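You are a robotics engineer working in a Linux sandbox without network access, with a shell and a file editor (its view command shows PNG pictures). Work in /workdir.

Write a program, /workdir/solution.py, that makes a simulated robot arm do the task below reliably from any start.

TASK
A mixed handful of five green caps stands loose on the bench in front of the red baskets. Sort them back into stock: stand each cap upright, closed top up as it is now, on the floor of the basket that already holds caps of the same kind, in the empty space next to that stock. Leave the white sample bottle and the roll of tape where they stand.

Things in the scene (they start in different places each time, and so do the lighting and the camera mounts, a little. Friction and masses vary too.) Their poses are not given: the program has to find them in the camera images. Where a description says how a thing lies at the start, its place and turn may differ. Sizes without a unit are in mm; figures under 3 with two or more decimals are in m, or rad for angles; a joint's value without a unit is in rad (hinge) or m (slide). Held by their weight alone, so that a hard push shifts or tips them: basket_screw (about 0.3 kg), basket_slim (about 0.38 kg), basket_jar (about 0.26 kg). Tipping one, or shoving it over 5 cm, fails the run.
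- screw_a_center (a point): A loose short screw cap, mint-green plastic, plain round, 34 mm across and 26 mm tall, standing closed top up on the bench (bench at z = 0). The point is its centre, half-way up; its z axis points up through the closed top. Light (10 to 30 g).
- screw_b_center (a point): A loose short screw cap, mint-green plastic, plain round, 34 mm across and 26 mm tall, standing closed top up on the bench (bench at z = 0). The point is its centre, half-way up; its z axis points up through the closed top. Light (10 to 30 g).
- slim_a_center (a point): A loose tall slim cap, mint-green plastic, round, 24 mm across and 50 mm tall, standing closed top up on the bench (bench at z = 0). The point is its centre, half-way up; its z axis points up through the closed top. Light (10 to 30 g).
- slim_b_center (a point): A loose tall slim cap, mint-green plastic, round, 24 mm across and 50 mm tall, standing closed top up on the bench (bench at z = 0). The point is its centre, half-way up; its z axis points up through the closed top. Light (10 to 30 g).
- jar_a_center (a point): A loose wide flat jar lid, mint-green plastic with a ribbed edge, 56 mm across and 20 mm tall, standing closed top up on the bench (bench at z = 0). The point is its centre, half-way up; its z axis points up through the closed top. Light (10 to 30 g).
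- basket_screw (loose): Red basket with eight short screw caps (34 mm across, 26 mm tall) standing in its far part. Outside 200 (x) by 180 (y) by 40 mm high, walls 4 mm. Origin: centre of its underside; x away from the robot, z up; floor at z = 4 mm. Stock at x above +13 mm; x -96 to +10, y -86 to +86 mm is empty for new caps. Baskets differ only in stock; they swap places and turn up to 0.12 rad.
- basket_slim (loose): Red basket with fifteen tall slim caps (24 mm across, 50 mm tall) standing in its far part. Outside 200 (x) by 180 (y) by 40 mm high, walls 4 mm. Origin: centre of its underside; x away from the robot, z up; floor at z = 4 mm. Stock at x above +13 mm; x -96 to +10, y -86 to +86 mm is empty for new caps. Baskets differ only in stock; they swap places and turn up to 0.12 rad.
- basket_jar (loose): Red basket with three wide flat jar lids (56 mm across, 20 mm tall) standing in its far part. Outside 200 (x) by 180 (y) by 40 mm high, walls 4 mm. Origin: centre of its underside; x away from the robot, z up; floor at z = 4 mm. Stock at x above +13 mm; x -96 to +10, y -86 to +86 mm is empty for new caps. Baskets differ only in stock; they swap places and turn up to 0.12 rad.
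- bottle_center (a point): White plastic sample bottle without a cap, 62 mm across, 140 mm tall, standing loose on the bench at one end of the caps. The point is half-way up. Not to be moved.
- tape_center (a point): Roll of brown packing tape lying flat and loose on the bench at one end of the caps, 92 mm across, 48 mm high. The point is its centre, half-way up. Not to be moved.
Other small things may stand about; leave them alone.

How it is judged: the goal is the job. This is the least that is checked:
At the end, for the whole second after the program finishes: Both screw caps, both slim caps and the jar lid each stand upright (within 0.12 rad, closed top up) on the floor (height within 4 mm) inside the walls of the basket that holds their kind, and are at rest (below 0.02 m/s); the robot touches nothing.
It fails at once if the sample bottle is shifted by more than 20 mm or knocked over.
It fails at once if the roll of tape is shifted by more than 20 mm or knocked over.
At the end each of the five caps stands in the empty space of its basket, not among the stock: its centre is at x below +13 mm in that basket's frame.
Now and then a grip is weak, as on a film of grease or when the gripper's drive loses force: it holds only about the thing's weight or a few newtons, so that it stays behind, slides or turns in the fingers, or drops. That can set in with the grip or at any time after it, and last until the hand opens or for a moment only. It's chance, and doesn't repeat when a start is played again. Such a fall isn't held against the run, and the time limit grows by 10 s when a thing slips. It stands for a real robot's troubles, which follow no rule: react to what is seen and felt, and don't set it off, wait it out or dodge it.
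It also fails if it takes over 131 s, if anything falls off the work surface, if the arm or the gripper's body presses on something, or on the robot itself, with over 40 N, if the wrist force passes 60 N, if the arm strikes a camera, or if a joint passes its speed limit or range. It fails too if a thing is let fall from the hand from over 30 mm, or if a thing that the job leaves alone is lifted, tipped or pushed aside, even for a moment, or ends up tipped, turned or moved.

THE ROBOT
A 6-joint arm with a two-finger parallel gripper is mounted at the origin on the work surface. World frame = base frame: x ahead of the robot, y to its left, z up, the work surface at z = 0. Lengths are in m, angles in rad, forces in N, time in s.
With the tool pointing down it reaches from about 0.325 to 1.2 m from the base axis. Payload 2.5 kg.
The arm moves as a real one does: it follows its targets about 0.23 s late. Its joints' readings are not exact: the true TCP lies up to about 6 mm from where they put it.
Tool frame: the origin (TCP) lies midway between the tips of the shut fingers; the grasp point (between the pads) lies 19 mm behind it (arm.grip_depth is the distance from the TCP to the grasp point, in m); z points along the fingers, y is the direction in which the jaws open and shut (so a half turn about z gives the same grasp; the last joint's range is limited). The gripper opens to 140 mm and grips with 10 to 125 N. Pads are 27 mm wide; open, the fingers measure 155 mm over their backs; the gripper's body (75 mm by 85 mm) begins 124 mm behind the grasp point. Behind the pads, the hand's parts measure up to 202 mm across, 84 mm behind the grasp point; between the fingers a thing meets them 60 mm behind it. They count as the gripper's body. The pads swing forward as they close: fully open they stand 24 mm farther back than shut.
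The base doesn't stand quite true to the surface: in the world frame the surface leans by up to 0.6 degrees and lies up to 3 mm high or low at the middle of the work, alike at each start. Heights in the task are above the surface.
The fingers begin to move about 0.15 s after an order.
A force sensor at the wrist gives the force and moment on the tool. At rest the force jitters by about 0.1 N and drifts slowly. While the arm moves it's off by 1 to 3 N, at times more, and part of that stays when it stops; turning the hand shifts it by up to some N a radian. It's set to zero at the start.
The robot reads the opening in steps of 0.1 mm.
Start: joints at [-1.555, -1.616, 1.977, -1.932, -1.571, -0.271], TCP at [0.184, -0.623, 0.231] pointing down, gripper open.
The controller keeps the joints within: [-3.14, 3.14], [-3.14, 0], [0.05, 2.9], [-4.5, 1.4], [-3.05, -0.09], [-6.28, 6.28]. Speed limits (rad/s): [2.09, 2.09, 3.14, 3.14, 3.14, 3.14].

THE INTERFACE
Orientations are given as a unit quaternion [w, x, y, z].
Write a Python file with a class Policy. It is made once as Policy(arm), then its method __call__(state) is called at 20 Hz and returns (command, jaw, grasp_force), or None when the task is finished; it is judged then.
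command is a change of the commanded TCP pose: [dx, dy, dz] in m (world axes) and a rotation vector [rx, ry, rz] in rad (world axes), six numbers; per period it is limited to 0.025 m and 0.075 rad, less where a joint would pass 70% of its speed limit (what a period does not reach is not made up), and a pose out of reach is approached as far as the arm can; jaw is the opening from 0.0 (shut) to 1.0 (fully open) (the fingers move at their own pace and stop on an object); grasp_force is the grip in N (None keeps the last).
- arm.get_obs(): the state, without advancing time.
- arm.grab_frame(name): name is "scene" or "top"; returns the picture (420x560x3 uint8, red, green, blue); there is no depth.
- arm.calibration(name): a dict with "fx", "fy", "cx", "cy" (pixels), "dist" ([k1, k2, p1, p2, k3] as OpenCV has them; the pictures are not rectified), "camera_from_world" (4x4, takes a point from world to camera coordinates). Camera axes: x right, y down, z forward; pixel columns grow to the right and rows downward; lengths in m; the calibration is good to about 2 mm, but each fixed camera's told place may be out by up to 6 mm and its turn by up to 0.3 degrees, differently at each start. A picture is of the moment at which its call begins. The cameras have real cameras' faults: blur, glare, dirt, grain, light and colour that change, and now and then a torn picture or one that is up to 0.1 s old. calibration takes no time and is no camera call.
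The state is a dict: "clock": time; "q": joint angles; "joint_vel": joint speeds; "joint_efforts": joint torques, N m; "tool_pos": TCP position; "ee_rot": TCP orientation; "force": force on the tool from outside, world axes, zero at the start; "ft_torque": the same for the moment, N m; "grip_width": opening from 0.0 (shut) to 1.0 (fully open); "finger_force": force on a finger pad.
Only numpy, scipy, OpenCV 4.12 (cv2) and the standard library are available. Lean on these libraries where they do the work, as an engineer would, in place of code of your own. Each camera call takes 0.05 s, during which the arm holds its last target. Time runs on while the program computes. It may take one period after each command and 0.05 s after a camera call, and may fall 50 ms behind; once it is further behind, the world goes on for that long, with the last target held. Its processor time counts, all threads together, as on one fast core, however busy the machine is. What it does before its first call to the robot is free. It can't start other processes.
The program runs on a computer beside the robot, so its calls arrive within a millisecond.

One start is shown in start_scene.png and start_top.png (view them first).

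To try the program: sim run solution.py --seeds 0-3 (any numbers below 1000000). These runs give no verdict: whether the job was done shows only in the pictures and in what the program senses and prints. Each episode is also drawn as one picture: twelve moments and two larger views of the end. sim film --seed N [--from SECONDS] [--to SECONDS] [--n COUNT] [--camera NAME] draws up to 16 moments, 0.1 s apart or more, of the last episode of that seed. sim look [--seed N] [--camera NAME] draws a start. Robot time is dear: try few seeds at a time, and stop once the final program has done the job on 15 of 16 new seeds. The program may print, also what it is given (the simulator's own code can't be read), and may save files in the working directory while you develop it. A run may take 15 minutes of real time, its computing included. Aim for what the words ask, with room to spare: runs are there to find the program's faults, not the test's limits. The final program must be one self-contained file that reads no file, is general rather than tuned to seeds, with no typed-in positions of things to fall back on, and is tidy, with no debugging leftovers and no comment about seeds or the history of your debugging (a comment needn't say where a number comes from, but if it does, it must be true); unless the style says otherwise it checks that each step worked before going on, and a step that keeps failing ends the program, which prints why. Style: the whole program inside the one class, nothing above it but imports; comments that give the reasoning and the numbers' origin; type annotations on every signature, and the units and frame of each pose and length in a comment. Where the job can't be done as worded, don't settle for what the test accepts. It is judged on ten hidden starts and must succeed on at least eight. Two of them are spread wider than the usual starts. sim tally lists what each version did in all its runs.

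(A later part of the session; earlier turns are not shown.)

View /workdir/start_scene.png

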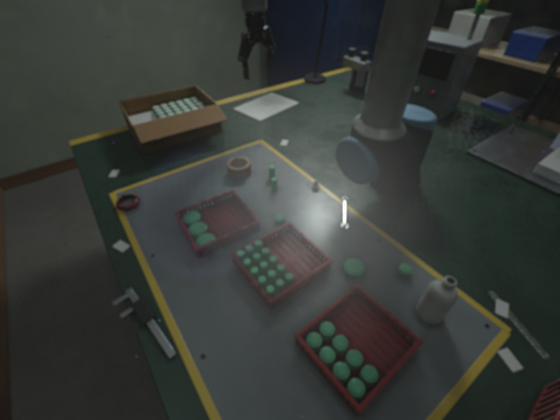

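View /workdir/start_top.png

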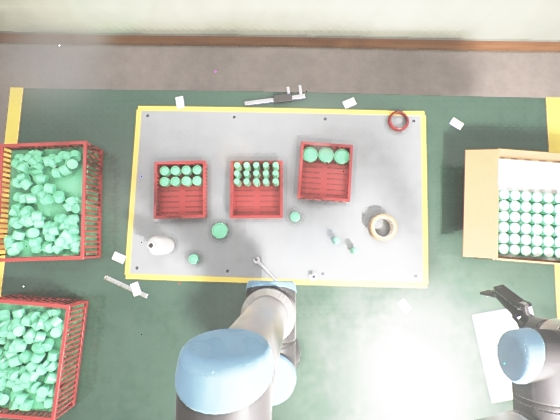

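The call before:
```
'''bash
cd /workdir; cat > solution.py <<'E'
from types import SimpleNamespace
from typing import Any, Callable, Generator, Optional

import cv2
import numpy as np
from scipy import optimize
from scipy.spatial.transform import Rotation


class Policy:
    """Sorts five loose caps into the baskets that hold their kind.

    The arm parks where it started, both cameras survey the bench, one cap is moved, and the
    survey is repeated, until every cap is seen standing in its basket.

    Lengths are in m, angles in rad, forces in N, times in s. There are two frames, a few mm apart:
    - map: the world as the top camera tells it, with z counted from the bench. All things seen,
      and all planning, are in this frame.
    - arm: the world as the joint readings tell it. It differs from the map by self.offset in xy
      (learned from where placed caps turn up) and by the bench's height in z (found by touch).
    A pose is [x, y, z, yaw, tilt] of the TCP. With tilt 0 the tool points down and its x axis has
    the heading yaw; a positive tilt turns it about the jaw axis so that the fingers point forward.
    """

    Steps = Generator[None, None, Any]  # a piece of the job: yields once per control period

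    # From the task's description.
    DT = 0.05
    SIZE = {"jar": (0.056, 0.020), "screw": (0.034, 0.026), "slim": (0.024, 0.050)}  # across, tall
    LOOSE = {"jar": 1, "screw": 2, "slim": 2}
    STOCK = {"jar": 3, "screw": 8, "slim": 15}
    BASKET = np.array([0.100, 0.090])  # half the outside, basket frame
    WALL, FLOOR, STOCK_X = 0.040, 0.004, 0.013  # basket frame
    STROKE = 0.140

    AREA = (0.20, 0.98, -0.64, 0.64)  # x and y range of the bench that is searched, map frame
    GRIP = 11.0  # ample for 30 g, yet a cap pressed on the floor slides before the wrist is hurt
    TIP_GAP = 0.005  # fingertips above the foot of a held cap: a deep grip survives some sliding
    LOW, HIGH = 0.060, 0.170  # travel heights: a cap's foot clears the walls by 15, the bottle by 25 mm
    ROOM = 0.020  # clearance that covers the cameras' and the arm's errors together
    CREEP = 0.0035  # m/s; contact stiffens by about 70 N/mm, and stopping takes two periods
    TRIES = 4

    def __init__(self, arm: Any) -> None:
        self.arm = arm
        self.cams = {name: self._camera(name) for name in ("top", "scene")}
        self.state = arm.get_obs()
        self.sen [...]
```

View /workdir/r.png

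```text
1 0.49 0.12 [0.485 0.397] 2.43/1.06 caps [0.982 0.971 0.966 0.957 0.946] other 0.60 [(35, 22, 6), (36, 22, 6), (31, 22, 17), (41, 22, 6), (30, 22, 6)]
3 0.46 0.12 [0.418 0.387] 2.79/1.10 caps [0.985 0.984 0.979 0.978 0.972] other 0.62 [(40, 22, 6), (38, 22, 6), (38, 22, 6), (79, 22, 6), (69, 22, 6)]
4 0.52 0.11 [ 0.405 -0.375] 2.12/1.33 caps [0.984 0.965 0.95  0.943 0.928] other 0.63 [(57, 22, 6), (40, 22, 6), (41, 22, 6), (22, 22, 6), (24, 22, 6)]
6 0.55 0.12 [0.293 0.387] 2.05/1.32 caps [0.98  0.977 0.971 0.965 0.951] other 0.63 [(40, 22, 6), (48, 22, 6), (41, 22, 6), (38, 22, 6), (38, 22, 6)]
7 0.54 0.11 [ 0.45  -0.365] 2.23/0.96 caps [0.982 0.982 0.967 0.963 0.949] other 0.66 [(66, 22, 6), (44, 22, 6), (35, 22, 6), (42, 22, 6), (27, 22, 6)]
8 0.54 0.11 [0.388 0.395] 2.45/1.07 caps [0.974 0.97  0.944 0.937 0.933] other 0.59 [(32, 22, 6), (50, 22, 17), (40, 22, 6), (42, 22, 6), (54, 22, 6)]
10 0.42 0.11 [ 0.45  -0.398] 2.08/0.92 caps [0.977 0.973 0.961 0.932 0.911] other 0.64 [(31, 22, 6), (33, 22, 6), (40, 22, 6), (36, 22, 17), (37, 22, 6)]
14 0.48 0.10 [0.43  0.372] 2.69/1.05 caps [0.983 0.972 0.969 0.965 0.955] other 0.63 [(40, 22, 6), (40, 22, 6), (67, 22, 6), (42, 22, 6), (36, 22, 6)]
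15 0.49 0.10 [ 0.348 -0.268] 1.99/1.06 caps [0.982 0.966 0.963 0.958 0.954] other 0.57 [(42, 22, 6), (45, 22, 6), (39, 22, 6), (73, 22, 6), (43, 22, 6)]
0 0.53 0.12 [0.463 0.445] 2.50/1.05 caps [0.988 0.982 0.972 0.955 0.952] other 0.61 [(30, 22, 6), (39, 22, 6), (44, 22, 6), (22, 22, 6), (92, 22, 6)]
2 0.54 0.10 [ 0.288 -0.285] 2.30/1.08 caps [0.988 0.983 0.98  0.973 0.931] other 0.61 [(41, 22, 6), (44, 22, 6), (38, 22, 6), (41, 22, 6), (61, 22, 6)]
5 0.47 0.10 [ 0.323 -0.268] 2.39/1.29 caps [0.984 0.973 0.969 0.968 0.889] other 0.64 [(20, 22, 6), (41, 22, 6), (51, 22, 6), (43, 22, 6), (43, 22, 6)]
9 0.49 0.10 [0.303 0.532] 1.52/0.93 caps [0.964 0.954 0.93  0.921 0.808] other 0.59 [(69, 22, 6), (69, 22, 6), (73, 22, 6), (39, 22, 6), (97, 22, 6)]
11 0.46 0.10 [0.433 0.41 ] 2.24/1.05 caps [0.963 0.961 0.959 0.958 0.906] other 0.64 [(55, 22, 6), (60, 22, 6), (37, 22, 6), (53, 22, 6), (56, 22, 6)]
12 0.46 0.12 [ 0.4   -0.395] 1.91/1.32 caps [0.984 0.982 0.981 0.961 0.945] other 0.60 [(47, 22, 6), (39, 22, 6), (24, 22, 17), (42, 22, 6), (26, 22, 6)]
13 0.52 0.11 [0.493 0.385] 1.94/1.14 caps [0.98  0.979 0.965 0.96  0.934] other 0.59 [(24, 22, 6), (37, 22, 6), (22, 22, 6), (37, 22, 6), (93, 22, 6)]
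```

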